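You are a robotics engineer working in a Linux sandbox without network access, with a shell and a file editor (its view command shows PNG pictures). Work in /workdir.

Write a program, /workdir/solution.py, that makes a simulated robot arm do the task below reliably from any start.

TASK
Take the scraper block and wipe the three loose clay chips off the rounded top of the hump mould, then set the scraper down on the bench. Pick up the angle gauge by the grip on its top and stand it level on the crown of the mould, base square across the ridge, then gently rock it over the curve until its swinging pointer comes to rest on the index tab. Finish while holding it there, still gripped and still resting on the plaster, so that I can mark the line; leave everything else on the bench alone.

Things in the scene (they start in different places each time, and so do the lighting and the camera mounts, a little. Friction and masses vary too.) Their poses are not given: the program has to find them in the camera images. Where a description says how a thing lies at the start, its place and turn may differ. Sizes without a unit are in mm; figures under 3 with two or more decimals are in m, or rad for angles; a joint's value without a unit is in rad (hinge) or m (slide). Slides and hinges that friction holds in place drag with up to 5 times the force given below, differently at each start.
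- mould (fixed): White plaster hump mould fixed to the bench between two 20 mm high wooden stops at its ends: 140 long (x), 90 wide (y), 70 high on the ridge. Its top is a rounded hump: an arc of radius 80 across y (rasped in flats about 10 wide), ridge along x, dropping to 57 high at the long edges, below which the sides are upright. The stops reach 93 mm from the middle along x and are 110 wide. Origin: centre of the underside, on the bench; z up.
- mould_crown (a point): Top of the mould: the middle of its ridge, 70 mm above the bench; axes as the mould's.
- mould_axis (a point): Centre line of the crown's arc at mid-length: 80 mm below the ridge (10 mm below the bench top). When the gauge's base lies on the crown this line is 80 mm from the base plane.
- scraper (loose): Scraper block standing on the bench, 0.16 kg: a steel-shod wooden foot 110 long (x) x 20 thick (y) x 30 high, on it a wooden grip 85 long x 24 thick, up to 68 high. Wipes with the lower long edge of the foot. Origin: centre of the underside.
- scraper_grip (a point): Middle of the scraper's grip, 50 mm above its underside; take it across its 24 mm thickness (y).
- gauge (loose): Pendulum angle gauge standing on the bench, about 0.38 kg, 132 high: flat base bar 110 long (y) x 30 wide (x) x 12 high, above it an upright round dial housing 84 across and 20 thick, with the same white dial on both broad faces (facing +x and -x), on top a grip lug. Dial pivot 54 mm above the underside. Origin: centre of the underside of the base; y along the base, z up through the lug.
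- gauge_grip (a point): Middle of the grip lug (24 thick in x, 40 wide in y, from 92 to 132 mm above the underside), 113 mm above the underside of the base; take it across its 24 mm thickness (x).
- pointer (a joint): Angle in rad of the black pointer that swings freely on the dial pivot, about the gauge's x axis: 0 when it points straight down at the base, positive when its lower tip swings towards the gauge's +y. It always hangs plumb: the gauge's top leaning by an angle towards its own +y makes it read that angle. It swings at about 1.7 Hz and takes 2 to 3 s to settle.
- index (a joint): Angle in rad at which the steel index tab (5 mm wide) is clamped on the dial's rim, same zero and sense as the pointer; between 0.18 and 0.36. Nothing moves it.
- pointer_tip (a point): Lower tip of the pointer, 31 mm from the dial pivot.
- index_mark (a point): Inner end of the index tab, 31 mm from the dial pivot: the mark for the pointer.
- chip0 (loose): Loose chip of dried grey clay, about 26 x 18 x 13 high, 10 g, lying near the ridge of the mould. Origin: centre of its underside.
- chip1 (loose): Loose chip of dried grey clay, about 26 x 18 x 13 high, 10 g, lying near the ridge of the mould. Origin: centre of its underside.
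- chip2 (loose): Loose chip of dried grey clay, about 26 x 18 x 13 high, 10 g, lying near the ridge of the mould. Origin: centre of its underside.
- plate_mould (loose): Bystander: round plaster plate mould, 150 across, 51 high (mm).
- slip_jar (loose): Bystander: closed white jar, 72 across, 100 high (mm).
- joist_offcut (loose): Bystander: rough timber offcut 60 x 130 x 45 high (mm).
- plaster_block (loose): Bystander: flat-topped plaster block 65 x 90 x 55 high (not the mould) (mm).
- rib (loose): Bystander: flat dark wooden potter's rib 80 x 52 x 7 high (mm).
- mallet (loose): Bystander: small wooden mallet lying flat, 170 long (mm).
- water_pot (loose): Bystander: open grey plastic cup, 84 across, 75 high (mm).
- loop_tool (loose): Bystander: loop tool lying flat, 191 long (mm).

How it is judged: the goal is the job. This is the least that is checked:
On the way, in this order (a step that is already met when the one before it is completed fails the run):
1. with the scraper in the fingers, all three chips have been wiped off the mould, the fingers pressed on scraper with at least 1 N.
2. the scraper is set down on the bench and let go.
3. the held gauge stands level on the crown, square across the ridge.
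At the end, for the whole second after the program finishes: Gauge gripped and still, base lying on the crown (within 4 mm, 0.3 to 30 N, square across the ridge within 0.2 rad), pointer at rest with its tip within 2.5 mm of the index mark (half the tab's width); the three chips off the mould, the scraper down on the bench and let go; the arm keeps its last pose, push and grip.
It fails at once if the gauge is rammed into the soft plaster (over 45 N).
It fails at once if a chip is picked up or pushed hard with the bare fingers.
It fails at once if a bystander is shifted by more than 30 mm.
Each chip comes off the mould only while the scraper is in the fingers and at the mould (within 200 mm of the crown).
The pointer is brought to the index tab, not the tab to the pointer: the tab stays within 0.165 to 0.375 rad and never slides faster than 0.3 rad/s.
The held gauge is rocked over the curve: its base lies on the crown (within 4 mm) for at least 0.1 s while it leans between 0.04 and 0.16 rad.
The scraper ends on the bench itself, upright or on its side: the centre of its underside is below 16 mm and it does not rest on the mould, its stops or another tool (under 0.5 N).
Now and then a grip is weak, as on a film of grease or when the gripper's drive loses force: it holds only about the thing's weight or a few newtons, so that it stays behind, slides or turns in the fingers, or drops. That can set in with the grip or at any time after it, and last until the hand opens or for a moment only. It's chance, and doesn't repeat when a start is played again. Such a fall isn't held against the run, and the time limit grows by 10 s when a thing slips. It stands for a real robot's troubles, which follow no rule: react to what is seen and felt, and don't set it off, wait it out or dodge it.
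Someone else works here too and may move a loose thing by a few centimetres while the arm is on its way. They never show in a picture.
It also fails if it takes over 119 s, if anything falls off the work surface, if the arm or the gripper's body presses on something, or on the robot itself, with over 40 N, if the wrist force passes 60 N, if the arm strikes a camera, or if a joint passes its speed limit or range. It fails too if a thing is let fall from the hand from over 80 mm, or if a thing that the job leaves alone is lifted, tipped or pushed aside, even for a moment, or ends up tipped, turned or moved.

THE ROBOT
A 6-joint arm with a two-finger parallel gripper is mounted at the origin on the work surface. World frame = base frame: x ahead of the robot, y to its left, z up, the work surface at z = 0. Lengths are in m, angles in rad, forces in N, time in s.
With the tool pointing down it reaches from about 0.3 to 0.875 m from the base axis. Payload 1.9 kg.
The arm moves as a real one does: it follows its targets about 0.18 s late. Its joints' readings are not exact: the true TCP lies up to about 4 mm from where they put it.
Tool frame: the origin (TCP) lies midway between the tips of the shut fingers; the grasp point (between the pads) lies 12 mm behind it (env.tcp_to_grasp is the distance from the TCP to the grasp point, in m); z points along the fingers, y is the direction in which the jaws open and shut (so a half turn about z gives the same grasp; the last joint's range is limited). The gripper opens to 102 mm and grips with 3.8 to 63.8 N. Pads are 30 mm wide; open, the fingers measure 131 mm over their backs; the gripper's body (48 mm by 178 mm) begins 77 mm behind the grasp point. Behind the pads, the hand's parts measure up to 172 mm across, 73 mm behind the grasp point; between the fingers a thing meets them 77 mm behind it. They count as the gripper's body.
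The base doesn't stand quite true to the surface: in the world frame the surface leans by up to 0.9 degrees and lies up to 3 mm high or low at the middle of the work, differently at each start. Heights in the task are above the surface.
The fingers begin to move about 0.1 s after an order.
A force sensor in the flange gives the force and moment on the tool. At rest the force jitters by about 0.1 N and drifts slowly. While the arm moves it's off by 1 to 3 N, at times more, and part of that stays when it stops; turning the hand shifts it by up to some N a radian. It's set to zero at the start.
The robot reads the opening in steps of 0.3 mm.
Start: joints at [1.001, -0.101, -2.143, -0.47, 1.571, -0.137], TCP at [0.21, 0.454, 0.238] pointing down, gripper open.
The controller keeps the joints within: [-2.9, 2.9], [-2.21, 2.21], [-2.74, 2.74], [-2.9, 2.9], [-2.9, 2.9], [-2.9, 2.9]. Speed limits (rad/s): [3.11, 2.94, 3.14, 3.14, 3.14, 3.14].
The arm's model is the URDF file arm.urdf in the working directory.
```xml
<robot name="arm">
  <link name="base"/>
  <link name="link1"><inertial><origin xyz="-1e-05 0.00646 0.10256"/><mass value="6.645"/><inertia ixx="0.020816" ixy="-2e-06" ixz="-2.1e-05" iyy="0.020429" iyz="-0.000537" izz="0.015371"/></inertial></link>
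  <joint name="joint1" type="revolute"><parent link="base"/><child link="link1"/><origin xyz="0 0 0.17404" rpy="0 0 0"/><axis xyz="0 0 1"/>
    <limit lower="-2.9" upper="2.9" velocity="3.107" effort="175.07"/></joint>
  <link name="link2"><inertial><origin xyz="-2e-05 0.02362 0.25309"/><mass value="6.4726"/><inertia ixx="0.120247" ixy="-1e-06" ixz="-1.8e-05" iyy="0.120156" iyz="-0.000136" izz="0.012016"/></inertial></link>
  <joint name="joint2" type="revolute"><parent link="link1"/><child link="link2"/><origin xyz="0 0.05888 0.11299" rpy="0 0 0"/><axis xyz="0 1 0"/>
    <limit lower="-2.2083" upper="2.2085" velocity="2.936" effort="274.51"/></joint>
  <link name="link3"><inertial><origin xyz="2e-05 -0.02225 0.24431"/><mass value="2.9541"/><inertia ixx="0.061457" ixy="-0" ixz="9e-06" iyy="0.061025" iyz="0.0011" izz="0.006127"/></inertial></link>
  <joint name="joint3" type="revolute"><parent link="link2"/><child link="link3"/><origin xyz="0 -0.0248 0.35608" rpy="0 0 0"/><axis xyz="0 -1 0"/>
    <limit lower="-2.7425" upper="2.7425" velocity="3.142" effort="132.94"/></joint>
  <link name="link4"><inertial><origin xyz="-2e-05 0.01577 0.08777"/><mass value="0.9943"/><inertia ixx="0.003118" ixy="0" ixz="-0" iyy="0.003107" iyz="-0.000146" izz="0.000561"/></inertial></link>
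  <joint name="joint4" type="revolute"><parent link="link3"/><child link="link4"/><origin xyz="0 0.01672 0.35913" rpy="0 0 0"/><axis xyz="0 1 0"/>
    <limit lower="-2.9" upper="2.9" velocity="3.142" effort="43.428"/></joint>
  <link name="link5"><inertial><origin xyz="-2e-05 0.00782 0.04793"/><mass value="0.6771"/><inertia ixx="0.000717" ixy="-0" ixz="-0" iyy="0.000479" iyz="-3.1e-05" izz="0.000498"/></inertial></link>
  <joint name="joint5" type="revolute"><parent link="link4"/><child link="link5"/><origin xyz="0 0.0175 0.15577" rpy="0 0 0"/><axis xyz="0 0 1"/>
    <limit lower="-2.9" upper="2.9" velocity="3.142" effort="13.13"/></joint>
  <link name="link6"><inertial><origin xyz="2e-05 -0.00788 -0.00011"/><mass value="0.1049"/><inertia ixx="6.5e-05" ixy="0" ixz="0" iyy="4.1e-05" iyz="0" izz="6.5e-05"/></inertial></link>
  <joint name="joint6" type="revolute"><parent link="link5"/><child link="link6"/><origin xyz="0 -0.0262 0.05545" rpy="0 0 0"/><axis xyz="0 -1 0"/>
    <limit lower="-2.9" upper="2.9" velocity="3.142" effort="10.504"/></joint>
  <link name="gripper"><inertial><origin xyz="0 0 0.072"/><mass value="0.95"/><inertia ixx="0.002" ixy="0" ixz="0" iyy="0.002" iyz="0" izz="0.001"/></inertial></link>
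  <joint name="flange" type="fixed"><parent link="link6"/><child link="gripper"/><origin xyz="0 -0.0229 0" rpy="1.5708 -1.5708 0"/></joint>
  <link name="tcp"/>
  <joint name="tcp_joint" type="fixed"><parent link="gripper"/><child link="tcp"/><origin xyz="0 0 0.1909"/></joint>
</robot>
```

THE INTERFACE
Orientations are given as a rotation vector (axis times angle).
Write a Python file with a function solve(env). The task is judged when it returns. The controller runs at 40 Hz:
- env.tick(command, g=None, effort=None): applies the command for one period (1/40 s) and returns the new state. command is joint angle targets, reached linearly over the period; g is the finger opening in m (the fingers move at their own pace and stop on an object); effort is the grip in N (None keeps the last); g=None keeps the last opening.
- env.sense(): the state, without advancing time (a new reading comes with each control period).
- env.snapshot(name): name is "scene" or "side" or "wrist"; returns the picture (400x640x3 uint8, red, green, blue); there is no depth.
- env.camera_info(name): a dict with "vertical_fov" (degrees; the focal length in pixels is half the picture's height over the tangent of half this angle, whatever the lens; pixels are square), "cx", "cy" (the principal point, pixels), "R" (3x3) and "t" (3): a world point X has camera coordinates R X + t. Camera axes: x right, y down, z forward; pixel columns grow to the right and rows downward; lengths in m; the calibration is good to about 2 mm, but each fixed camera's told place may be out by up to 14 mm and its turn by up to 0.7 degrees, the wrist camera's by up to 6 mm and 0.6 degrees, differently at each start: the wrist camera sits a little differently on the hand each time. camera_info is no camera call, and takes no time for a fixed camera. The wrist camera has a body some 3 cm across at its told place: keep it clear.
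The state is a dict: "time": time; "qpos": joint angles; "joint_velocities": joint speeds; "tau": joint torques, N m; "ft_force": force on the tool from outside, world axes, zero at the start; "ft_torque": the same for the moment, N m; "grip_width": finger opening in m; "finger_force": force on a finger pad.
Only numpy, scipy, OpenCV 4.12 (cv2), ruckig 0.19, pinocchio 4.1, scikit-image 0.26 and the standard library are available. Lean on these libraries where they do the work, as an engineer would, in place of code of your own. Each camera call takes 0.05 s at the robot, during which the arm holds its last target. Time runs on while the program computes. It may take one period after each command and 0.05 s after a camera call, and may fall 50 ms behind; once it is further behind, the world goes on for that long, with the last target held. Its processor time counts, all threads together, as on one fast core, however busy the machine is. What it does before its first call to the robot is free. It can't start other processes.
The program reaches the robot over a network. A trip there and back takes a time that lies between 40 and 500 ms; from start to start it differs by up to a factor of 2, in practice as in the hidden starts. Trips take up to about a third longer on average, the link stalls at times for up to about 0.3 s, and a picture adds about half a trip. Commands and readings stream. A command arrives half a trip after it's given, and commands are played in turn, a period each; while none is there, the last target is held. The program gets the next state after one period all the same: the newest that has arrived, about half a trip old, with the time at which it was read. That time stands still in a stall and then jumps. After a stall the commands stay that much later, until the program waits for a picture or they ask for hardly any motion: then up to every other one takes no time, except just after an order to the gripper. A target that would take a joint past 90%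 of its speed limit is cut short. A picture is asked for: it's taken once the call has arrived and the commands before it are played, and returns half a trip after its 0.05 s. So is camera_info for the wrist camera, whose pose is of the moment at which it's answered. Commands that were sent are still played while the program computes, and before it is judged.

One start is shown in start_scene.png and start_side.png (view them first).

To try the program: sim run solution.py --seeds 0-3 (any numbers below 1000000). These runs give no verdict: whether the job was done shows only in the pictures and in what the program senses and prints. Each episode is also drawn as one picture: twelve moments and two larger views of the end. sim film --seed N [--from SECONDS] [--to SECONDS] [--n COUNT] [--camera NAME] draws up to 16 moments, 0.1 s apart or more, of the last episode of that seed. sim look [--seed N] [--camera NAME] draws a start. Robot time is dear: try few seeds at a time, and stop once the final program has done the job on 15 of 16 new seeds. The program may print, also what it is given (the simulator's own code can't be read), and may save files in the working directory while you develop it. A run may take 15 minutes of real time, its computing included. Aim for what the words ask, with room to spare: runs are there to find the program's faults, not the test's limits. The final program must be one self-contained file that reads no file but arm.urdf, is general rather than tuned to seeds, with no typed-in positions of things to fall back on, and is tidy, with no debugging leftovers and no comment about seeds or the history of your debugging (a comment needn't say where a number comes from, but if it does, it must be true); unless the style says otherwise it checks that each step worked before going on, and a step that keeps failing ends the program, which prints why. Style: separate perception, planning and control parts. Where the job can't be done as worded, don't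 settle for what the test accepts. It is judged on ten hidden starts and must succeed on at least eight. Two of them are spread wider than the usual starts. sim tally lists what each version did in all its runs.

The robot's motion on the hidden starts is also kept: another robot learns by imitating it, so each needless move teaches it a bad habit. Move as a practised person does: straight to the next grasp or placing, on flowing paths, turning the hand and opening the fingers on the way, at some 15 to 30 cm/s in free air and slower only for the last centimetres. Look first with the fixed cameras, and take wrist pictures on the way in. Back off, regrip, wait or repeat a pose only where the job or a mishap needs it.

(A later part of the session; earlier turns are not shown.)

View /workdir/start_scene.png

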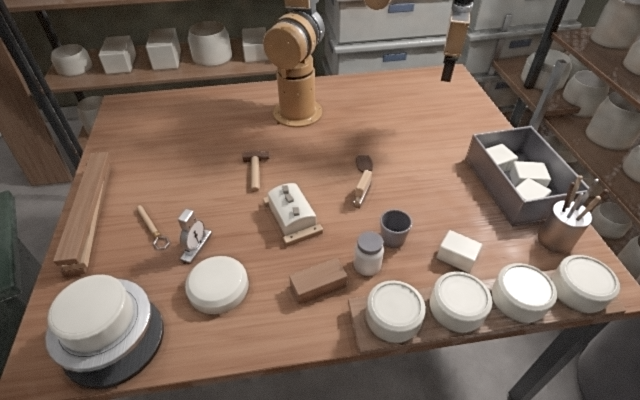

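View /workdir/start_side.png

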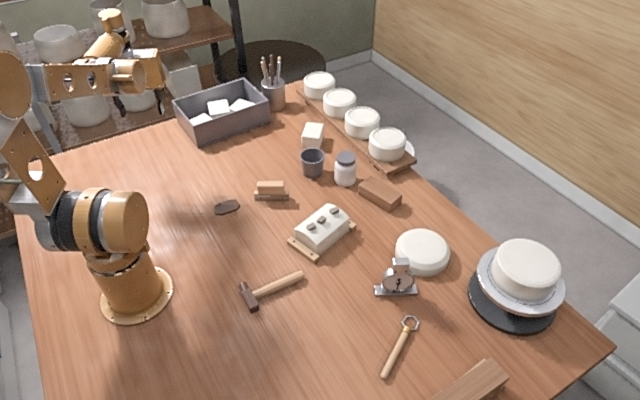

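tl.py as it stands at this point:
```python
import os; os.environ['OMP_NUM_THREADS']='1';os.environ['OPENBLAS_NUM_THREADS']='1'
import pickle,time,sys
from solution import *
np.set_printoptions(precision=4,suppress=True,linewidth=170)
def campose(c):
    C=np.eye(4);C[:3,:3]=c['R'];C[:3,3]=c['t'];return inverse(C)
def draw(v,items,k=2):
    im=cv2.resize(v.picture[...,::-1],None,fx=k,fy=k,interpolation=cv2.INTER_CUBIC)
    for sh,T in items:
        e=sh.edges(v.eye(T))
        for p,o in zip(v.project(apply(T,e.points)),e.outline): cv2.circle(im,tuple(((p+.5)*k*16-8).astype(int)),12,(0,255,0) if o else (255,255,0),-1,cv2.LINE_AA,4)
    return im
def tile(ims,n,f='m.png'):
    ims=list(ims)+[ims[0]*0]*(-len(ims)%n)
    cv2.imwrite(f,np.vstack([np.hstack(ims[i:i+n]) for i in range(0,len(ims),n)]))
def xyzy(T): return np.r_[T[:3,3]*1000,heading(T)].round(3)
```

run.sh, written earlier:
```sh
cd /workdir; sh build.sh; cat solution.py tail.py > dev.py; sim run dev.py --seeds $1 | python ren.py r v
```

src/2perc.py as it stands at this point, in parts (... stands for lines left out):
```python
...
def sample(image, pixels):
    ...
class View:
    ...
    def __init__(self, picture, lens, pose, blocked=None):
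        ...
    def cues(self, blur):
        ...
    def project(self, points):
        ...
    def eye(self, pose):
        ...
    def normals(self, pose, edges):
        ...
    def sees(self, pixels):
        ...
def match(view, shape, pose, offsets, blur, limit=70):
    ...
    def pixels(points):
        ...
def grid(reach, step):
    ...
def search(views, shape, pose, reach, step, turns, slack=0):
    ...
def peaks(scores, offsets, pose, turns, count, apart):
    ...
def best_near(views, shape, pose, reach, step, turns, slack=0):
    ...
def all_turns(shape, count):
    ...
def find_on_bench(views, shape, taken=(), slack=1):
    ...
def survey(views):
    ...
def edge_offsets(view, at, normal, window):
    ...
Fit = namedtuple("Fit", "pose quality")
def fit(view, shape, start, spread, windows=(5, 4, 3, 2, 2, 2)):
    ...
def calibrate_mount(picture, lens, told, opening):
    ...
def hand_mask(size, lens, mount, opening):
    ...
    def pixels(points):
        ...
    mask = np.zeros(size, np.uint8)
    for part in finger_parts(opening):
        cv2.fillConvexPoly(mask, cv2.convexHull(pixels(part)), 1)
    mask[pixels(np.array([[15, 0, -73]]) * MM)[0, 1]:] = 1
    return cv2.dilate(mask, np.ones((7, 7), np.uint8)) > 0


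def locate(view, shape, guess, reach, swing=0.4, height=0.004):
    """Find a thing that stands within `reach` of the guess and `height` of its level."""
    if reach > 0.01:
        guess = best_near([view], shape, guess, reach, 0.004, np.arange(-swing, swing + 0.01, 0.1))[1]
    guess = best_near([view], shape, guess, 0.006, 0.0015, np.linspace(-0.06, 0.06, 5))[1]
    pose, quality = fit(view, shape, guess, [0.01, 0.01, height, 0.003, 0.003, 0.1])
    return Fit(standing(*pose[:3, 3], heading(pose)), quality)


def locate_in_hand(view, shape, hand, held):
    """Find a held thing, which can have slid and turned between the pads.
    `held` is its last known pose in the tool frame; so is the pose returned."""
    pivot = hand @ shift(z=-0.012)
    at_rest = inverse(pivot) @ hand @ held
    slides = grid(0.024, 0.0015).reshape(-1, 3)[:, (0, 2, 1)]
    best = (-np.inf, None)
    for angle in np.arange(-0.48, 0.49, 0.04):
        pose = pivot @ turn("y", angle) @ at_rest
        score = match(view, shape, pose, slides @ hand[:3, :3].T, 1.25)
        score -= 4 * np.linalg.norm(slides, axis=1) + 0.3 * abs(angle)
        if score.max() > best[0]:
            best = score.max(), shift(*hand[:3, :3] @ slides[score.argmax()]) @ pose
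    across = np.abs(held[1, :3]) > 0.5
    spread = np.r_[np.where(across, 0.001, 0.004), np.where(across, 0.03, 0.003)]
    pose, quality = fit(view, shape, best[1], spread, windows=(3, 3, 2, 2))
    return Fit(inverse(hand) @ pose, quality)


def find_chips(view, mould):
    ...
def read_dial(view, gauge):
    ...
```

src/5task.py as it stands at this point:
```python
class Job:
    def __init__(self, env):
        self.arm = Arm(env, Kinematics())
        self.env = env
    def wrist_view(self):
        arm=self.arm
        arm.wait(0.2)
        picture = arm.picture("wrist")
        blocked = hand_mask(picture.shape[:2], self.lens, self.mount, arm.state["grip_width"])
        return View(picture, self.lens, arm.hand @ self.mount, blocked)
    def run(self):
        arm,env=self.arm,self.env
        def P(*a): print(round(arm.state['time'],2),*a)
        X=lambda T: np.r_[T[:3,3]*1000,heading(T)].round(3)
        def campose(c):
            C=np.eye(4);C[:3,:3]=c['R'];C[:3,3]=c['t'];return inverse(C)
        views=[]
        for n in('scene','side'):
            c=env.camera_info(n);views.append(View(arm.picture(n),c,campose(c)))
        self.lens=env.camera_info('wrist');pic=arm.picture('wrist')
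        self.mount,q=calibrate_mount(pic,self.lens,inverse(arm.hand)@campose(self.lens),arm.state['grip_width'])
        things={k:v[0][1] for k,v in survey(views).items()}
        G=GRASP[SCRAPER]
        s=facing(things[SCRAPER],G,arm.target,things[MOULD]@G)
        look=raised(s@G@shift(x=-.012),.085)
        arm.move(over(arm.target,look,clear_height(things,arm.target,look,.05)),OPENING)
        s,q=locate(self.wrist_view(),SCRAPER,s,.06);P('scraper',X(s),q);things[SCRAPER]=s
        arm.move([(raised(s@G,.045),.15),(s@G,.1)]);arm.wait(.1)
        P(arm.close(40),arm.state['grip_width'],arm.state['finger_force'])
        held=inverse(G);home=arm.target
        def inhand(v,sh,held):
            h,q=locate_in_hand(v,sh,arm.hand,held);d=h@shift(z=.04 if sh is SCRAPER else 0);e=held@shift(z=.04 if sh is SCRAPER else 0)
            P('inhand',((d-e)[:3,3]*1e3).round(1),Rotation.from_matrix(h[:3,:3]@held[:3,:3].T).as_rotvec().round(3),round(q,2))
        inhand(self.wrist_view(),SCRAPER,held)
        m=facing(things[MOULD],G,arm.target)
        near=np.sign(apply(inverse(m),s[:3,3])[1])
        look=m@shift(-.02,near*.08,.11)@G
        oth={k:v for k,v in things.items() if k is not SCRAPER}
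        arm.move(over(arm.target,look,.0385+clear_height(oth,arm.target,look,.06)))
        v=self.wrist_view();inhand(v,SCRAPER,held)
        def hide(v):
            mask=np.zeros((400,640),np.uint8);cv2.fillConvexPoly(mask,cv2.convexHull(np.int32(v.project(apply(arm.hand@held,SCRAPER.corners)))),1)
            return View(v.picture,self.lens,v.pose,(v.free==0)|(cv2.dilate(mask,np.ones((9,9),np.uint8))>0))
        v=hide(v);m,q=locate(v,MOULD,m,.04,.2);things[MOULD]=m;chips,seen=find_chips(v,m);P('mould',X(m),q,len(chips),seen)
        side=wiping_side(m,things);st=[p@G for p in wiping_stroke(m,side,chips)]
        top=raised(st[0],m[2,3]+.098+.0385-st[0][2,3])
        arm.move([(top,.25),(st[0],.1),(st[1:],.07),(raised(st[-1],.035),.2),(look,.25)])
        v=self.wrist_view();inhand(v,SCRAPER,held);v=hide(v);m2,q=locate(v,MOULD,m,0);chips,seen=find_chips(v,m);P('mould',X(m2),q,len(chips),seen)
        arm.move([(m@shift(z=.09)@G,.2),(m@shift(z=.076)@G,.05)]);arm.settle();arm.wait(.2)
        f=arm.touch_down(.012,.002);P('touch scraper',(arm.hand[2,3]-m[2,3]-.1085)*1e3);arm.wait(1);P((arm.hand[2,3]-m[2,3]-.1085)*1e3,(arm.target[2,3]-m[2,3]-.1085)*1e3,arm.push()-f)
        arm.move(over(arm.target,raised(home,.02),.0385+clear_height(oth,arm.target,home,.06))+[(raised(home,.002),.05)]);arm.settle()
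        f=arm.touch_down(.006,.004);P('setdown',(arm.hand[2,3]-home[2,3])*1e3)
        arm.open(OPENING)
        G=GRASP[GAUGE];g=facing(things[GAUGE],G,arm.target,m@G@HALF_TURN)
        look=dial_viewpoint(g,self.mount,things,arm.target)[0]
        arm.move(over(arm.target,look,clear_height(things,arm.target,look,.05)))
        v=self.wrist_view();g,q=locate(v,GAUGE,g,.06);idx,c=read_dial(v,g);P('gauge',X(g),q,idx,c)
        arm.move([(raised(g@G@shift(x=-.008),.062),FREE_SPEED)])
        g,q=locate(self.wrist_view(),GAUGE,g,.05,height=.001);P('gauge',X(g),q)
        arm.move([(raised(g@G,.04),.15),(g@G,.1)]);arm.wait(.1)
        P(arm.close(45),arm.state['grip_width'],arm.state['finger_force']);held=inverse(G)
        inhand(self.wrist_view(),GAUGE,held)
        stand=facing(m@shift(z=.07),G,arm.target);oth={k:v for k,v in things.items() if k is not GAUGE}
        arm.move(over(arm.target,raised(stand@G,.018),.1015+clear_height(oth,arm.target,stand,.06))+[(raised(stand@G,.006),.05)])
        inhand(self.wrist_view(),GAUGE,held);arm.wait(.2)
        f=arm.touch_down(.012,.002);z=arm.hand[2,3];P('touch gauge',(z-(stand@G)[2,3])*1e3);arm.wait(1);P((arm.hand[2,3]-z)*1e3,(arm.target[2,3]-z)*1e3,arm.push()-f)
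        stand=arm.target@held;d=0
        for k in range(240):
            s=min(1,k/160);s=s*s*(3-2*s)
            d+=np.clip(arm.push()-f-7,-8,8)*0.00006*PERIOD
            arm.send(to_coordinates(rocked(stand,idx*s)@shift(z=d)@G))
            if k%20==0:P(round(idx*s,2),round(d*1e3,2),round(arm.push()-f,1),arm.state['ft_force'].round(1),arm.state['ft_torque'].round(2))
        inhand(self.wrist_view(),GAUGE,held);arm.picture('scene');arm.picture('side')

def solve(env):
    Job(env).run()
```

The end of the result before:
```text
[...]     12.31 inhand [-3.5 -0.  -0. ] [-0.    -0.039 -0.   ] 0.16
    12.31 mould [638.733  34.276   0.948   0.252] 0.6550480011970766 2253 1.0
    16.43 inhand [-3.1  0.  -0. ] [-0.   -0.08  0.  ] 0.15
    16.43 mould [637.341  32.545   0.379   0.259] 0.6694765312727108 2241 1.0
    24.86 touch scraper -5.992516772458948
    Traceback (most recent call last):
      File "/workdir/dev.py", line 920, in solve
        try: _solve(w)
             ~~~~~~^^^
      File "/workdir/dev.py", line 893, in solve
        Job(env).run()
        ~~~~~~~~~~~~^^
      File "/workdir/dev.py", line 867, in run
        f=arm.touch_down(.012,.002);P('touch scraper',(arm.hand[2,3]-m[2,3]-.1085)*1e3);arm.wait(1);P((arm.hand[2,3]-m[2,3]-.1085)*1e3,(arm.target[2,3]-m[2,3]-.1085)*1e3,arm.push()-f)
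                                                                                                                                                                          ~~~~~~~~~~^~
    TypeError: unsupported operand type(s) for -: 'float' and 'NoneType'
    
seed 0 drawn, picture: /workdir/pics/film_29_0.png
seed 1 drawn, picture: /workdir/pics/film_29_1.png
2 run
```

```bash
cd /workdir; cat >> tl.py <<'E'
SH=dict(MOULD=MOULD,SCRAPER=SCRAPER,GAUGE=GAUGE)
def load(s): return pickle.load(open(f'd/r{s}.pkl','rb'))
def evview(o,e): return View(o['pics'][e[1]][1],o['info']['wrist'],e[2][0],np.unpackbits(e[2][1]).reshape(400,640)>0)
E
cat > show.py <<'E'
from tl import *
ims=[]
for s in sys.argv[1:]:
    o=load(s);seen={}
    for e in o['ev']:
        if e[0] in('locate','locate_in_hand'):
            v=evview(o,e);T=e[5][0] if e[0]=='locate' else e[3][1]@e[5][0]
            seen.setdefault(e[1],[v,[]])[1].append((SH[e[3][0]],T))
    ims+=[draw(v,it,1)[:340] for v,it in seen.values()]
tile(ims,3)
E
python show.py 0 1; python -c "
from tl import *
for s in (0,1):
  o=load(s);L=o['log'];K=Kinematics()
  for c,g,e,r in L[-330::12]:print(round(r['time'],2),round(K.hand(c)[2,3]*1e3,1),round(K.hand(r['qpos'])[2,3]*1e3,1),r['ft_force'],r['finger_force'],r['grip_width'])
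"
```

View /workdir/m.png

```text
16.92 121.5 136.5 [  8.1389 -10.3899  -1.5533] 39.969103932380676 0.023908
17.25 121.5 124.8 [  7.5409 -10.0562  -1.1324] 39.968921542167664 0.023908
17.56 121.5 121.8 [  7.598  -10.3877  -1.581 ] 39.968714118003845 0.023908
17.86 121.0 121.7 [ 7.686  -9.8334 -1.6118] 39.96855676174164 0.023908
18.12 120.4 121.4 [ 8.0116 -9.849  -1.2248] 39.968812465667725 0.023908
18.46 119.8 120.7 [  7.8482 -10.201   -1.1488] 39.96891796588898 0.023908
18.76 119.2 120.1 [ 7.732  -9.9618 -1.0824] 39.96885359287262 0.023908
19.04 118.6 119.5 [  7.9452 -10.2827  -1.2333] 39.969021677970886 0.023908
19.36 118.0 118.9 [  7.6419 -10.1035  -1.5834] 39.96891975402832 0.023908
19.66 117.4 118.3 [ 7.9415 -9.4917 -0.9435] 39.968560338020325 0.023908
19.93 116.8 117.8 [ 7.972  -9.6598 -1.1168] 39.96886432170868 0.023908
20.25 116.2 117.1 [ 7.977  -9.7068 -0.9563] 39.968231320381165 0.023908
20.56 115.6 116.5 [ 8.2786 -9.9764 -1.018 ] 39.968549609184265 0.023908
20.85 115.0 115.9 [  8.0736 -10.0132  -0.7729] 39.96847093105316 0.023908
21.16 114.4 115.3 [ 8.0236 -9.9614 -1.0248] 39.96861219406128 0.023908
21.46 113.8 114.7 [ 7.9146 -9.4406 -1.0756] 39.96867656707764 0.023908
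21.74 113.2 114.1 [ 7.9611 -9.7336 -1.1246] 39.96859610080719 0.023908
22.05 112.6 113.5 [ 7.8592 -9.6537 -0.8099] 39.96834933757782 0.023908
22.34 112.0 112.9 [ 8.1422 -9.5474 -1.093 ] 39.968363642692566 0.023908
22.65 111.4 112.6 [ 7.9622 -9.8067 -0.9133] 39.968061447143555 0.023908
22.95 110.8 112.0 [ 7.9856 -9.5472 -0.9619] 39.96856212615967 0.023908
23.26 110.2 111.4 [ 7.8683 -9.8197 -0.9065] 39.96867477893829 0.023908
23.56 109.6 110.8 [ 8.1055 -9.8176 -0.879 ] 39.96850669384003 0.023908
23.86 109.5 110.2 [  7.9161 -10.0593  -1.1167] 39.96873915195465 0.023908
24.06 109.5 109.8 [ 7.9366 -9.9944 -1.4146] 39.9688857793808 0.023908
24.45 109.5 109.5 [  8.2334 -10.1345  -1.2126] 39.96874272823334 0.023908
24.75 109.5 109.5 [  8.0538 -10.0865  -1.0774] 39.96818482875824 0.023908
25.05 109.5 109.5 [  8.2498 -10.1269  -1.0785] 39.968445897102356 0.023908
17.63 116.4 129.7 [-5.7151 -0.5545 -0.1209] 0.0 0.000556
17.93 115.4 119.2 [-5.3529 -0.8748  0.0676] 0.0 0.000556
18.23 115.4 115.7 [-5.5064 -1.3444  0.4082] 0.0 0.000556
18.52 114.9 115.7 [-5.4809 -1.226   0.3518] 0.0 0.000556
18.82 114.3 115.1 [-5.1828 -1.3156  0.2881] 0.0 0.000556
19.12 113.7 114.5 [-5.6072 -1.6465  0.0002] 0.0 0.000556
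19.43 113.1 113.9 [-5.0612 -1.3598  0.2121] 0.0 0.000556
19.73 112.5 113.3 [-5.5672 -1.2194  0.0763] 0.0 0.000556
20.03 111.9 112.7 [-5.5212 -1.3833  0.1864] 0.0 0.000556
20.33 111.3 112.1 [-5.4965 -1.1732 -0.1444] 0.0 0.000556
20.63 110.7 111.5 [-5.3107 -1.4134  0.1534] 0.0 0.000556
20.9 110.1 111.0 [-5.4159 -1.7385  0.0891] 0.0 0.000556
21.23 109.5 110.3 [-5.3334 -1.4403 -0.0794] 0.0 0.000556
21.52 108.9 109.7 [-5.3698 -1.0879  0.3264] 0.0 0.000556
21.82 108.3 109.1 [-5.0861 -0.9261  0.5325] 0.0 0.000556
22.12 107.7 108.5 [-5.486  -1.0345  0.1285] 0.0 0.000556
22.43 107.1 107.9 [-5.3824 -1.1429  0.323 ] 0.0 0.000556
22.73 106.5 107.3 [-5.4755 -1.0998  0.2644] 0.0 0.000556
23.03 105.9 106.7 [-5.4451 -0.7557  0.3606] 0.0 0.000556
23.33 105.3 106.1 [-5.4893 -0.7445  0.6706] 0.0 0.000556
23.63 104.7 105.5 [-5.4861 -0.8802  0.2908] 0.0 0.000556
23.93 104.1 104.9 [-5.2148 -0.9413  0.121 ] 0.0 0.000556
24.23 103.5 104.3 [-5.4528 -0.8931  0.3128] 0.0 0.000556
24.52 103.4 103.7 [-5.2353 -0.795  -0.0203] 0.0 0.000556
24.83 103.4 103.5 [-5.4384 -0.7441  0.2359] 0.0 0.000556
25.13 103.4 103.5 [-5.5504 -0.6683  0.2526] 0.0 0.000556
25.43 103.4 103.5 [-5.1868 -0.8191  0.4341] 0.0 0.000556
25.72 103.4 103.5 [-5.3948 -0.6153  0.1528] 0.0 0.000556
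```

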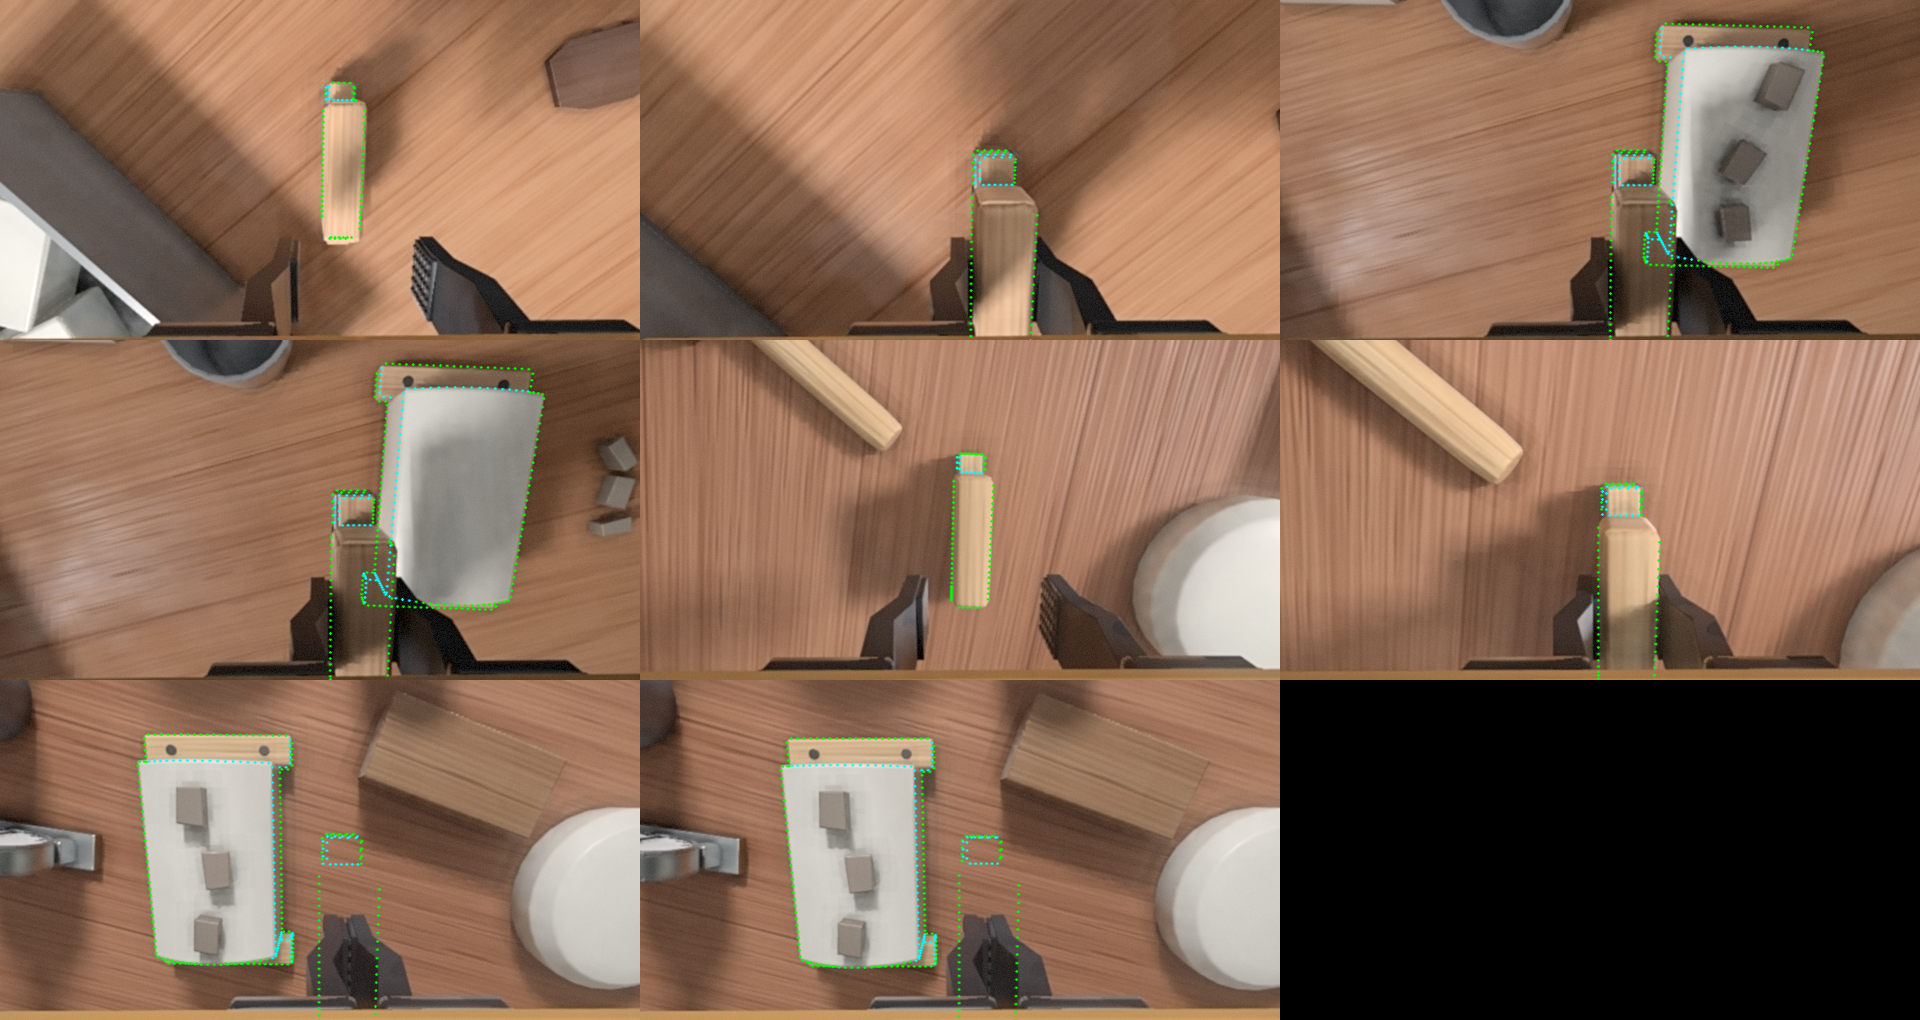

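```bash
cd /workdir; cat > t6.py <<'E'
from tl import *
K=Kinematics()
o=load(1);L=o['log'];n=o['pics'][4][3]
for c,g,e,r in L[n-30:n+70:3]:print(round(r['time'],2),(K.hand(r['qpos'])[:3,3]*1e3).round(1),r['ft_force'].round(1),round(r['finger_force'],1),r['grip_width'])
ims=[]
for s in (0,1):
  o=load(s);L=o['log']
  for nm,p,st,n in o['pics'][3:]: print(st['time'],L[n-1][3]['time'],(K.hand(st['qpos'])-K.hand(L[n-1][0]))[:3,3]*1e3,st['joint_velocities'])
  for e in o['ev']:
    if e[0]=='locate':
      v=evview(o,e);sh=SH[e[3][0]]
      for z in(-.008,0,.008):
        g=e[5][0].copy();g[2,3]=z;g=best_near([v],sh,g,.012,.001,np.linspace(-.06,.06,7));F=fit(v,sh,g[1],[.01,.01,.01,.02,.02,.1],(5,4,3,3,2,2,2,2));print(s,e[3][0],z,round(g[0],2),xyzy(F.pose),F.pose[:2,2],F.quality)
      if s==0:ims.append(draw(v,[(sh,F.pose)],3)[:900,900:1750])
tile(ims[:2],2)
E
python t6.py
```

View /workdir/m.png

View /workdir/pics/film_29_1.png

```text
8.63 [ 472.4 -269.2   51.3] [2.1 3.4 0.1] 0.0 0.053931999999999994
8.7 [ 472.1 -269.    46. ] [ 2.3  3.  -0.6] 0.0 0.053931999999999994
8.78 [ 472.  -268.8   42.1] [ 2.5  3.4 -0.5] 0.0 0.053931999999999994
8.85 [ 472.2 -268.9   41.1] [2.3 3.1 0.1] 0.0 0.053931999999999994
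8.93 [ 472.7 -269.2   41.3] [1.8 3.1 0.1] 0.0 0.053931999999999994
9.01 [ 472.9 -269.3   41.6] [ 2.1  3.1 -0.1] 0.0 0.043924
9.09 [ 473.  -269.3   41.7] [ 4.3  4.6 -1.9] 39.9 0.023908
9.16 [ 473.1 -269.3   41.6] [1.7 3.4 2.4] 39.8 0.023908
9.24 [ 473.1 -269.4   41.6] [1.3 4.  4.6] 39.8 0.023908
9.28 [ 473.1 -269.4   41.6] [2.6 2.4 0.2] 40.0 0.023908
9.82 [ 472.9 -269.2   40.9] [2.6 3.1 0.6] 5.0 0.023908
9.93 [ 472.8 -269.1   40.9] [2.6 3.1 0.7] 5.0 0.023908
10.0 [ 472.8 -269.1   40.8] [2.7 3.1 0.5] 5.0 0.023908
10.07 [ 472.8 -269.1   40.8] [2.7 3.2 0.4] 5.0 0.023908
10.11 [ 472.8 -269.1   40.8] [2.5 3.1 0.8] 5.0 0.023908
10.22 [ 472.5 -268.9   40.6] [2.9 2.7 0.2] 5.0 0.023908
10.3 [ 471.9 -268.5   41.4] [ 3.2  2.7 -1.2] 5.0 0.023908
10.38 [ 471.4 -268.2   45.8] [ 3.   3.  -1.4] 5.0 0.023908
10.43 [ 471.2 -268.    52.5] [ 2.6  3.2 -0.7] 5.0 0.023908
10.53 [ 471.2 -268.    67.7] [ 2.3  2.2 -1.4] 5.0 0.023908
10.58 [ 471.5 -268.2   79.9] [ 2.6  3.7 -1. ] 0.0 0.009451999999999999
10.68 [ 472.3 -268.8  101.4] [ 1.6  2.3 -0.1] 0.0 0.00139
10.74 [ 473.4 -268.9  116.7] [2.1 2.9 0.1] 0.0 0.000556
10.81 [ 475.3 -267.4  129.4] [1.1 3.1 0.2] 0.0 0.000556
10.9 [ 480.3 -261.6  140.9] [1.5 2.3 1.5] 0.0 0.000556
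10.97 [ 487.1 -252.8  145.2] [1.9 1.2 1.5] 0.0 0.000556
11.01 [ 490.8 -247.8  146. ] [0.6 1.  0.2] 0.0 0.000556
11.12 [ 506.2 -227.7  147.3] [1.4 0.8 0.8] 0.0 0.000556
11.2 [ 519.8 -210.1  147.5] [0.3 1.1 0.7] 0.0 0.000556
11.28 [ 532.  -194.2  147.6] [0.6 1.2 0.2] 0.0 0.000556
11.35 [ 544.3 -178.6  147.7] [ 0.2  1.1 -0.2] 0.0 0.000556
11.42 [ 555.6 -164.4  148. ] [ 0.1 -0.2 -1.5] 0.0 0.000556
11.49 [ 568.4 -148.2  148.3] [-1.4 -1.3 -0.8] 0.0 0.000556
11.57 [ 582.7 -130.   148.5] [-3.  -1.2  0. ] 0.0 0.000556
6.0583 5.5917 [-0.4795  0.0923  0.1347] [-0.0011  0.0019  0.0047 -0.0004 -0.0001  0.011 ]
8.6917 8.275 [0.4125 0.3109 0.8201] [ 0.0015  0.0001 -0.0001 -0.0008 -0.0008 -0.0006]
11.2 10.7583 [-0.1887  0.8029  0.3322] [-0.001   0.0003 -0.0008 -0.0047  0.0007 -0.0127]
15.6583 15.2083 [ 0.1399 -1.1895  0.0649] [ 0.0006  0.0014  0.0075  0.0042 -0.0051  0.0065]
0 SCRAPER -0.008 0.79 [481.289 393.751  11.957  -0.712] [-0.0084 -0.001 ] 0.7531057658948397
0 SCRAPER 0 0.87 [479.465 395.593   5.818  -0.717] [-0.0135 -0.0116] 0.6683273810844916
0 SCRAPER 0.008 0.95 [481.276 393.755  12.348  -0.712] [-0.0075 -0.001 ] 0.7441716947053608
0 MOULD -0.008 0.67 [538.6    81.298   6.811  -0.294] [ 0.0057 -0.019 ] 0.6708027724678635
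0 MOULD 0 0.86 [538.588  81.295   6.839  -0.294] [ 0.006  -0.0188] 0.6643686497465093
0 MOULD 0.008 0.95 [538.59   81.313   6.875  -0.294] [ 0.0058 -0.019 ] 0.6643766579053081
0 MOULD -0.008 0.66 [538.226  80.335   7.392  -0.304] [ 0.0061 -0.0171] 0.6636962341747695
0 MOULD 0 0.83 [538.223  80.408   7.521  -0.304] [ 0.006  -0.0173] 0.6697106670132644
0 MOULD 0.008 0.96 [538.229  80.419   7.549  -0.305] [ 0.006  -0.0172] 0.6761532241491963
7.275 6.9167 [0.0701 0.6157 1.1187] [ 0.0002  0.0091  0.0107  0.0024 -0.0015 -0.0054]
9.725 9.325 [ 0.2051 -0.0195  0.1467] [-0.001   0.0002  0.0007  0.0007 -0.0003 -0.    ]
12.3083 11.9417 [-0.379  -0.5397  0.5972] [-0.0016  0.0065  0.0088  0.0004  0.0011  0.0194]
16.425 16.1083 [0.1378 0.0873 0.2566] [-0.0008 -0.0011 -0.0072 -0.0193 -0.0215  0.0039]
1 SCRAPER -0.008 1.29 [ 471.53  -269.371    2.247    1.711] [0.0222 0.0056] 0.7694201035933061
1 SCRAPER 0 1.39 [ 471.551 -269.376    2.63     1.711] [0.0212 0.0068] 0.7691233374855735
1 SCRAPER 0.008 1.34 [ 471.564 -269.378    2.878    1.712] [0.0206 0.008 ] 0.7689886093139648
1 MOULD -0.008 1.08 [638.7    34.255   0.904   0.256] [0.0149 0.0052] 0.7243284745649858
1 MOULD 0 1.4 [638.685  34.214   0.963   0.256] [0.0151 0.0058] 0.7266839460893111
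1 MOULD 0.008 1.29 [638.69   34.205   1.001   0.256] [0.015  0.0058] 0.7314863031560724
1 MOULD -0.008 1.12 [637.213  32.492   0.033   0.263] [0.0153 0.0081] 0.7206621343439276
1 MOULD 0 1.45 [637.238  32.449   0.084   0.263] [0.0149 0.0086] 0.7266919222745029
1 MOULD 0.008 1.29 [637.253  32.41    0.172   0.263] [0.0144 0.009 ] 0.7332588195800781
```

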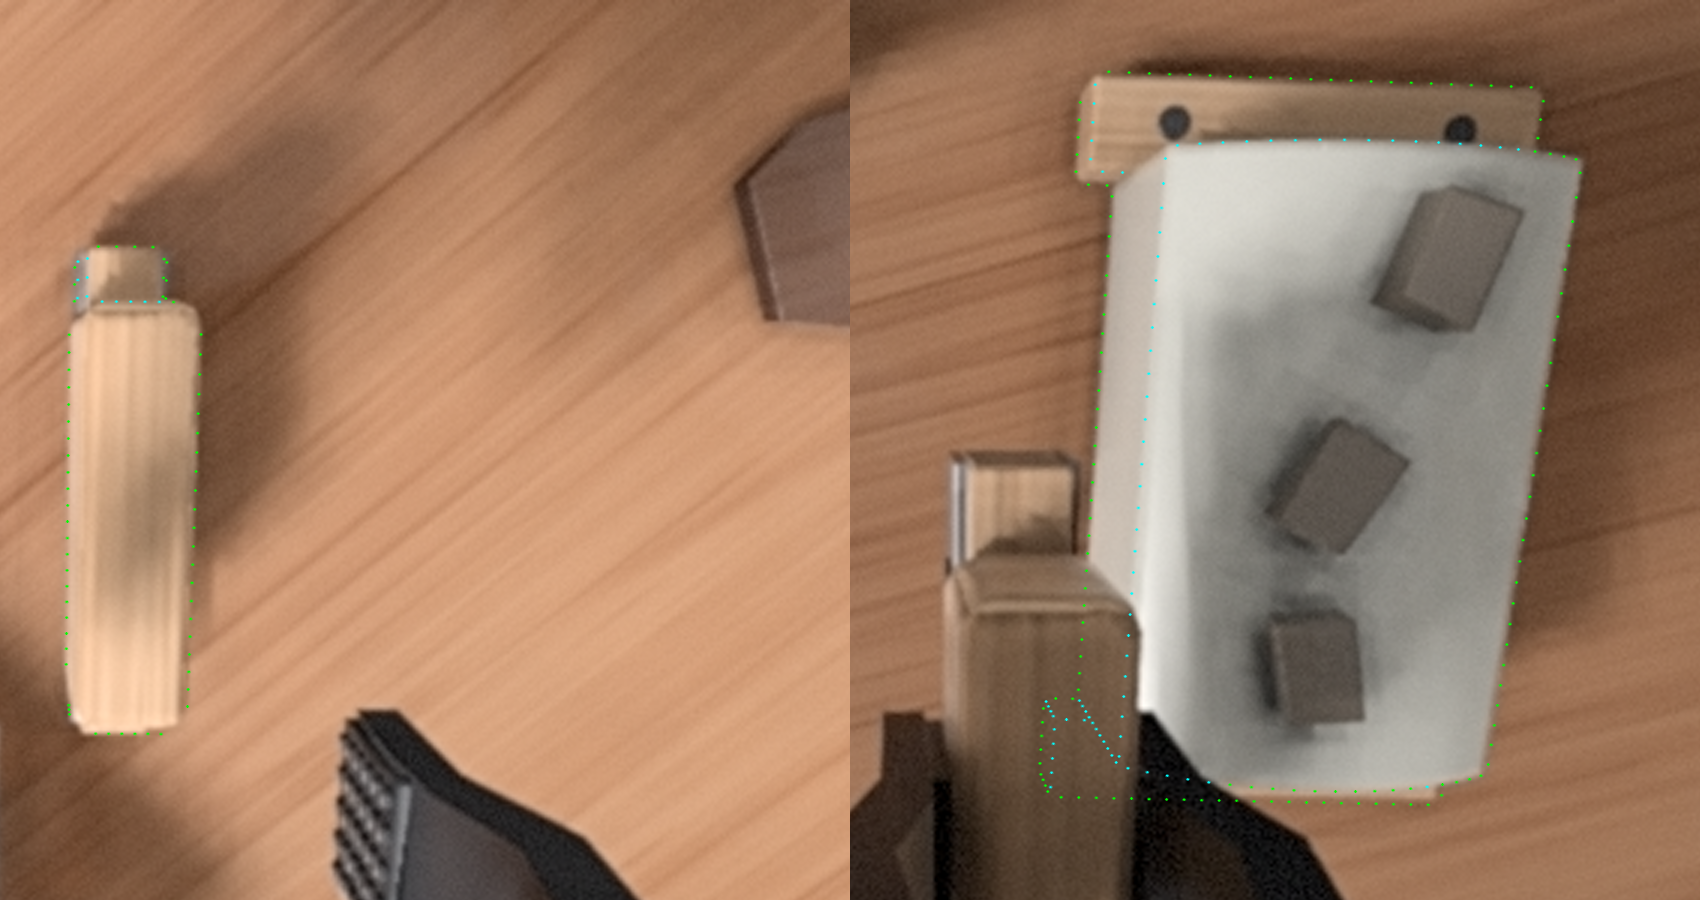

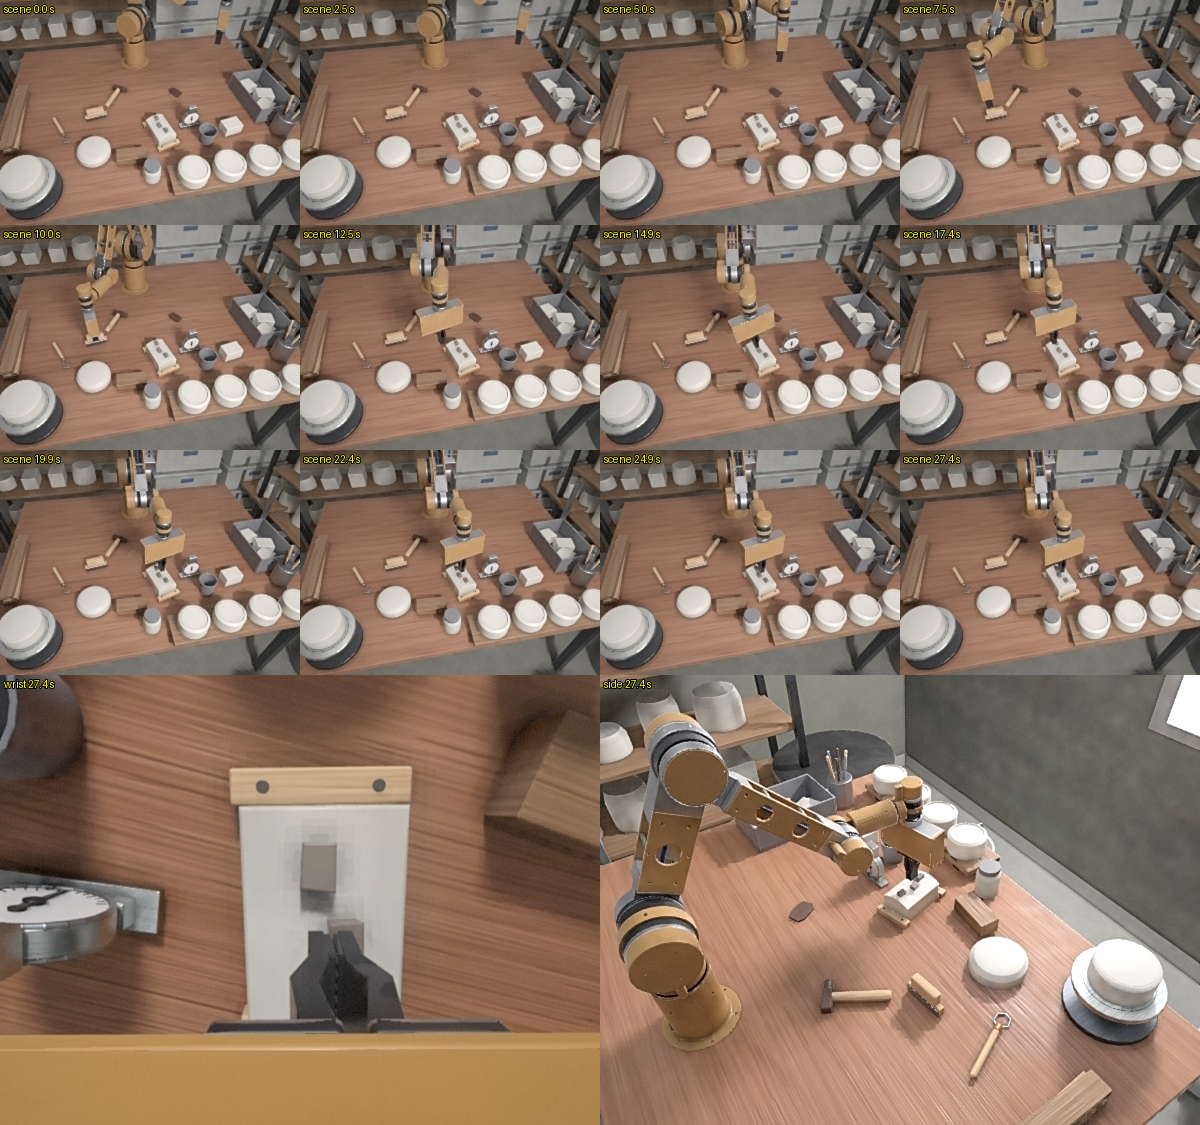

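```bash
cd /workdir; python - <<'E'
p='src/2perc.py';s=open(p).read()
a=s.index("def locate(");b=s.index("def locate_in_hand")
s=s[:a]+'''def locate(view, shape, guess, reach, height, swing=0.4):
    """Find a thing that stands within `reach` of the guess and within `height` of its level."""
    if reach > 0.01:
        guess = best_near([view], shape, guess, reach, 0.004, np.arange(-swing, swing + 0.01, 0.1))[1]
    sight = view.pose[:3, 3] - apply(guess, shape.corners.mean(axis=0))
    fits = []
    for rise in np.linspace(-height, height, 2 * round(height / 0.006) + 1) * (height > 0.003):
        start = shift(*sight * rise / sight[2]) @ guess
        start = best_near([view], shape, start, 0.006, 0.0015, np.linspace(-0.06, 0.06, 3))[1]
        fits.append(fit(view, shape, start, [0.01, 0.01, min(height, 0.005), 0.008, 0.008, 0.1]))
    return max(fits, key=lambda found: found.quality)


'''+s[b:]
open(p,'w').write(s)
p='src/1geom.py';s=open(p).read()
s=s.replace('''def wrap(''','''def upright(T):
    return standing(*T[:3, 3], heading(T))


def wrap(''')
open(p,'w').write(s)
p='src/5task.py';s=open(p).read()
s=s.replace("SCRAPER,s,.06);","SCRAPER,s,.06,.012);s=upright(s);").replace("MOULD,m,.04,.2);","MOULD,m,.04,.006,.2);").replace("MOULD,m,0);","MOULD,m,0,.003);").replace("GAUGE,g,.06);","GAUGE,g,.06,.012);").replace("GAUGE,g,.05,height=.001);","GAUGE,g,.05,.001);g=upright(g);")
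open(p,'w').write(s)
E
sh run.sh 0-2
```

```text
seed 0: ran (48.2 s, 2.86 s of it while the program computed)
  peaks (forces smoothed over 0.04 s; joint_speed as a share of its limit): {'wrist_N': 19.71, 'joint_speed': 0.43}
  printed:
    6.03 scraper [481.197 393.76   12.21   -0.713] 0.7391860034014728
    8.02 True 0.023908 39.64035987854004
    8.65 inhand [-1.4  0.3  4.7] [-0.     0.012  0.   ] 0.4
    11.12 inhand [-1.6 -0.2  7.9] [-0.     0.011 -0.   ] 0.66
    11.12 mould [538.929  80.384   5.815  -0.286] 0.6084457182548415 2523 0.9742047930283224
    15.54 inhand [-1.1 -0.3  8.1] [ 0.     0.006 -0.   ] 0.57
    15.54 mould [538.441  80.534   7.541  -0.302] 0.6383144460993705 0 0.9649673202614379
    19.19 touch scraper 4.038764479152842
    20.18 3.989879366632962 2.6977352744241845 10.075058460529014
    24.34 setdown 0.8067822296950189
    29.07 gauge [ 391.609 -285.195    5.876    2.756] 0.45607615915105865 0.23500000000000065 0.46803096
    30.75 gauge [ 388.675 -283.573    5.475    2.761] 0.6528237082741477
    32.62 True 0.023908 44.7413170337677
    33.27 inhand [-0.7  0.  11.9] [ 0.    -0.005  0.001] 0.58
    37.03 inhand [-0.4 -0.1 13.1] [-0.     0.002 -0.   ] 0.46
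    38.06 touch gauge 8.391736116169474
    39.06 -0.0018299947544264672 -3.8917361161694695 6.454840018124656
    39.06 0.0 -0.0 6.5 [ -5.7 -19.9  14.5] [-0.8   1.42 -0.17]
    39.59 0.01 -0.01 7.2 [ -6.  -19.8  15.4] [-0.81  1.51 -0.16]
    40.06 0.04 0.03 9.4 [ -5.9 -21.1  17.2] [-1.33  1.41 -0.15]
    40.57 0.07 0.13 10.9 [ -6.6 -21.4  18.1] [-1.37  1.65 -0.14]
    41.09 0.12 0.24 11.2 [ -6.6 -22.5  17.6] [-1.44  1.53 -0.1 ]
    41.58 0.16 0.37 11.3 [ -6.3 -23.   16.4] [-1.51  1.52 -0.07]
    42.08 0.2 0.5 12.1 [ -6.8 -23.3  16.4] [-1.59  1.67 -0.03]
    42.59 0.22 0.67 13.0 [ -7.4 -24.   16.3] [-1.66  1.73  0.02]
    43.06 0.24 0.84 12.0 [ -6.9 -24.   15. ] [-1.7   1.52  0.  ]
    43.59 0.24 0.96 10.0 [ -5.8 -23.8  12.5] [-1.75  1.14 -0.06]
    44.08 0.24 1.03 8.7 [ -5.2 -23.8  11.5] [-1.79  1.   -0.08]
    44.56 0.24 1.08 8.0 [ -5.  -23.7  10.8] [-1.8   0.93 -0.09]
    45.79 inhand [-0.2  0.5 19.8] [0.001 0.029 0.   ] 0.41
seed 1: ran (49.1 s, 2.83 s of it while the program computed)
  peaks (forces smoothed over 0.04 s; joint_speed as a share of its limit): {'wrist_N': 12.54, 'joint_speed': 0.62}
  printed:
    7.14 scraper [ 472.601 -269.251    2.352    1.709] 0.7073950334028765
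    9.09 True 0.023908 39.80925679206848
    9.64 inhand [ 1.1 -0.6 -1. ] [ 0.    -0.005 -0.   ] 0.51
    12.21 inhand [ 0.9 -0.4  1.3] [-0.     0.009 -0.   ] 0.6
    12.21 mould [638.852  34.233   1.108   0.254] 0.7158054573826058 2257 0.9992156862745099
    16.37 inhand [ 0.8 -0.4  1.7] [-0.     0.009 -0.   ] 0.6
    16.37 mould [637.277  32.739  -0.037   0.263] 0.7067275833297562 0 0.9989542483660131
    21.73 touch scraper 0.1708428059394862
    22.73 0.1018615789318833 -1.0557003663609343 8.228384324635934
    26.68 setdown 0.8917816883066143
    29.92 gauge [605.796 192.934   2.809   0.108] 0.5180433612980254 0.2950000000000007 0.35125878
    31.51 gauge [602.146 192.888   2.703   0.105] 0.6369218865539802
    33.2 True 0.023908 44.89362716674805
    33.73 inhand [-0.8 -0.8  7.5] [-0.001 -0.05  -0.   ] 0.52
    36.57 inhand [-1.2 -0.1  7.2] [-0.    -0.052 -0.   ] 0.34
    39.42 touch gauge 1.9775478495949461
    40.4 -0.0471001628389589 -1.177547849594951 10.46225873917071
    40.42 0.0 0.01 10.4 [0.6 4.2 6.2] [ 0.05  0.72 -0.04]
    40.95 0.01 0.11 10.5 [1.2 4.6 6.1] [ 0.31  0.52 -0.06]
    41.42 0.05 0.24 14.4 [ 0.   5.1 10.5] [ 0.44  0.87 -0.06]
    41.95 0.09 0.44 13.5 [0.8 5.5 8.9] [ 0.44  0.63 -0.08]
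    42.44 0.15 0.62 12.3 [1.5 5.7 7.6] [ 0.46  0.33 -0.07]
    42.95 0.2 0.73 10.3 [3.7 5.5 5.4] [ 0.32 -0.32  0.01]
    43.45 0.25 0.84 10.8 [3.1 5.9 5.5] [ 0.23 -0.21  0.02]
    43.93 0.28 0.97 11.3 [2.5 5.9 6. ] [ 0.38 -0.09 -0.  ]
    44.42 0.3 1.1 11.6 [2.3 6.4 6. ] [ 0.39 -0.07  0.01]
    44.94 0.3 1.22 11.1 [2.8 6.3 5.7] [ 0.42 -0.14  0.01]
    45.44 0.3 1.34 11.1 [2.8 6.3 5.6] [ 0.44 -0.14  0.02]
    45.94 0.3 1.46 10.8 [2.5 6.3 5.3] [ 0.45 -0.04 -0.02]
    46.95 inhand [-1.6 -0.3  8.9] [-0.    -0.082 -0.   ] 0.34
seed 2: ran (49.91 s, 3.02 s of it while the program computed)
  peaks (forces smoothed over 0.04 s; joint_speed as a share of its limit): {'wrist_N': 10.82, 'joint_speed': 0.43}; upsets: ['scraper was moved 19 mm at 6.2 s']
  printed:
    7.0 scraper [ 523.469 -267.351    0.126   -0.188] 0.7867623175774421
    8.95 True 0.023908 39.8749566078186
    9.47 inhand [-2.3 -0.5  4.6] [-0.    -0.044 -0.   ] 0.6
    11.38 inhand [-2.1 -0.7  5.4] [ 0.     0.011 -0.   ] 0.65
    11.38 mould [ 590.938 -144.248    1.148   -0.252] 0.9256231246456024 1641 0.9559041394335512
    15.65 inhand [-2.2 -0.6  5.8] [ 0.     0.011 -0.   ] 0.62
    15.65 mould [ 590.144 -142.882    0.89    -0.245] 0.9029329361454133 913 0.9473638344226579
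    20.17 touch scraper 1.5624176363327469
    21.17 1.495293172030232 0.34974839959765747 8.086998060462129
    24.32 setdown 1.0106155365348368
    28.33 gauge [587.098 296.232   4.761   3.132] 0.4678272657363345 0.33000000000000074 0.29702997
    30.01 gauge [586.919 296.946   4.874  -3.139] 0.6320997597514719
    31.82 True 0.023908 44.987892508506775
    32.36 inhand [-0.7  0.2 13. ] [-0.    -0.003  0.   ] 0.54
    36.19 inhand [-0.7 -0.3  9.2] [-0.    -0.039 -0.   ] 0.48
    40.32 touch gauge -0.5466419927371291
    41.33 -0.044928535532617886 -1.2033580072629002 9.457245181577038
    41.36 0.0 0.0 9.4 [-6.4  2.2  5.8] [ 0.11  0.42 -0.  ]
    41.86 0.01 0.08 9.2 [-6.3  2.5  5.6] [0.19 0.33 0.  ]
    42.36 0.05 0.17 14.1 [-6.3  2.4 10.6] [0.24 0.63 0.01]
    42.86 0.1 0.37 12.8 [-5.3  1.8  9.3] [0.16 0.27 0.02]
    43.34 0.17 0.5 8.7 [-3.3  1.6  5.2] [-0.12 -0.34 -0.04]
    43.8 0.23 0.54 8.4 [-3.   0.1  4.8] [-0.6  -0.34 -0.06]
    44.35 0.28 0.59 8.7 [-3.4 -1.   4.9] [-0.86 -0.33 -0.09]
    44.85 0.32 0.65 9.1 [-3.9 -0.7  5.2] [-0.75 -0.32 -0.11]
    45.36 0.33 0.71 8.8 [-3.6 -0.6  5. ] [-0.75 -0.33 -0.11]
    45.86 0.33 0.76 8.8 [-3.6 -1.4  4.9] [-0.84 -0.28 -0.12]
    46.35 0.33 0.82 8.9 [-3.4 -1.8  4.8] [-0.94 -0.34 -0.14]
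    46.83 0.33 0.89 9.3 [-3.6 -1.8  5.2] [-0.94 -0.28 -0.13]
    47.86 inhand [-1.3  0.1  8.6] [ 0.    -0.058  0.   ] 0.45
seed 0 drawn, picture: /workdir/pics/film_32_0.png
seed 1 drawn, picture: /workdir/pics/film_32_1.png
seed 2 drawn, picture: /workdir/pics/film_32_2.png
3 run
```

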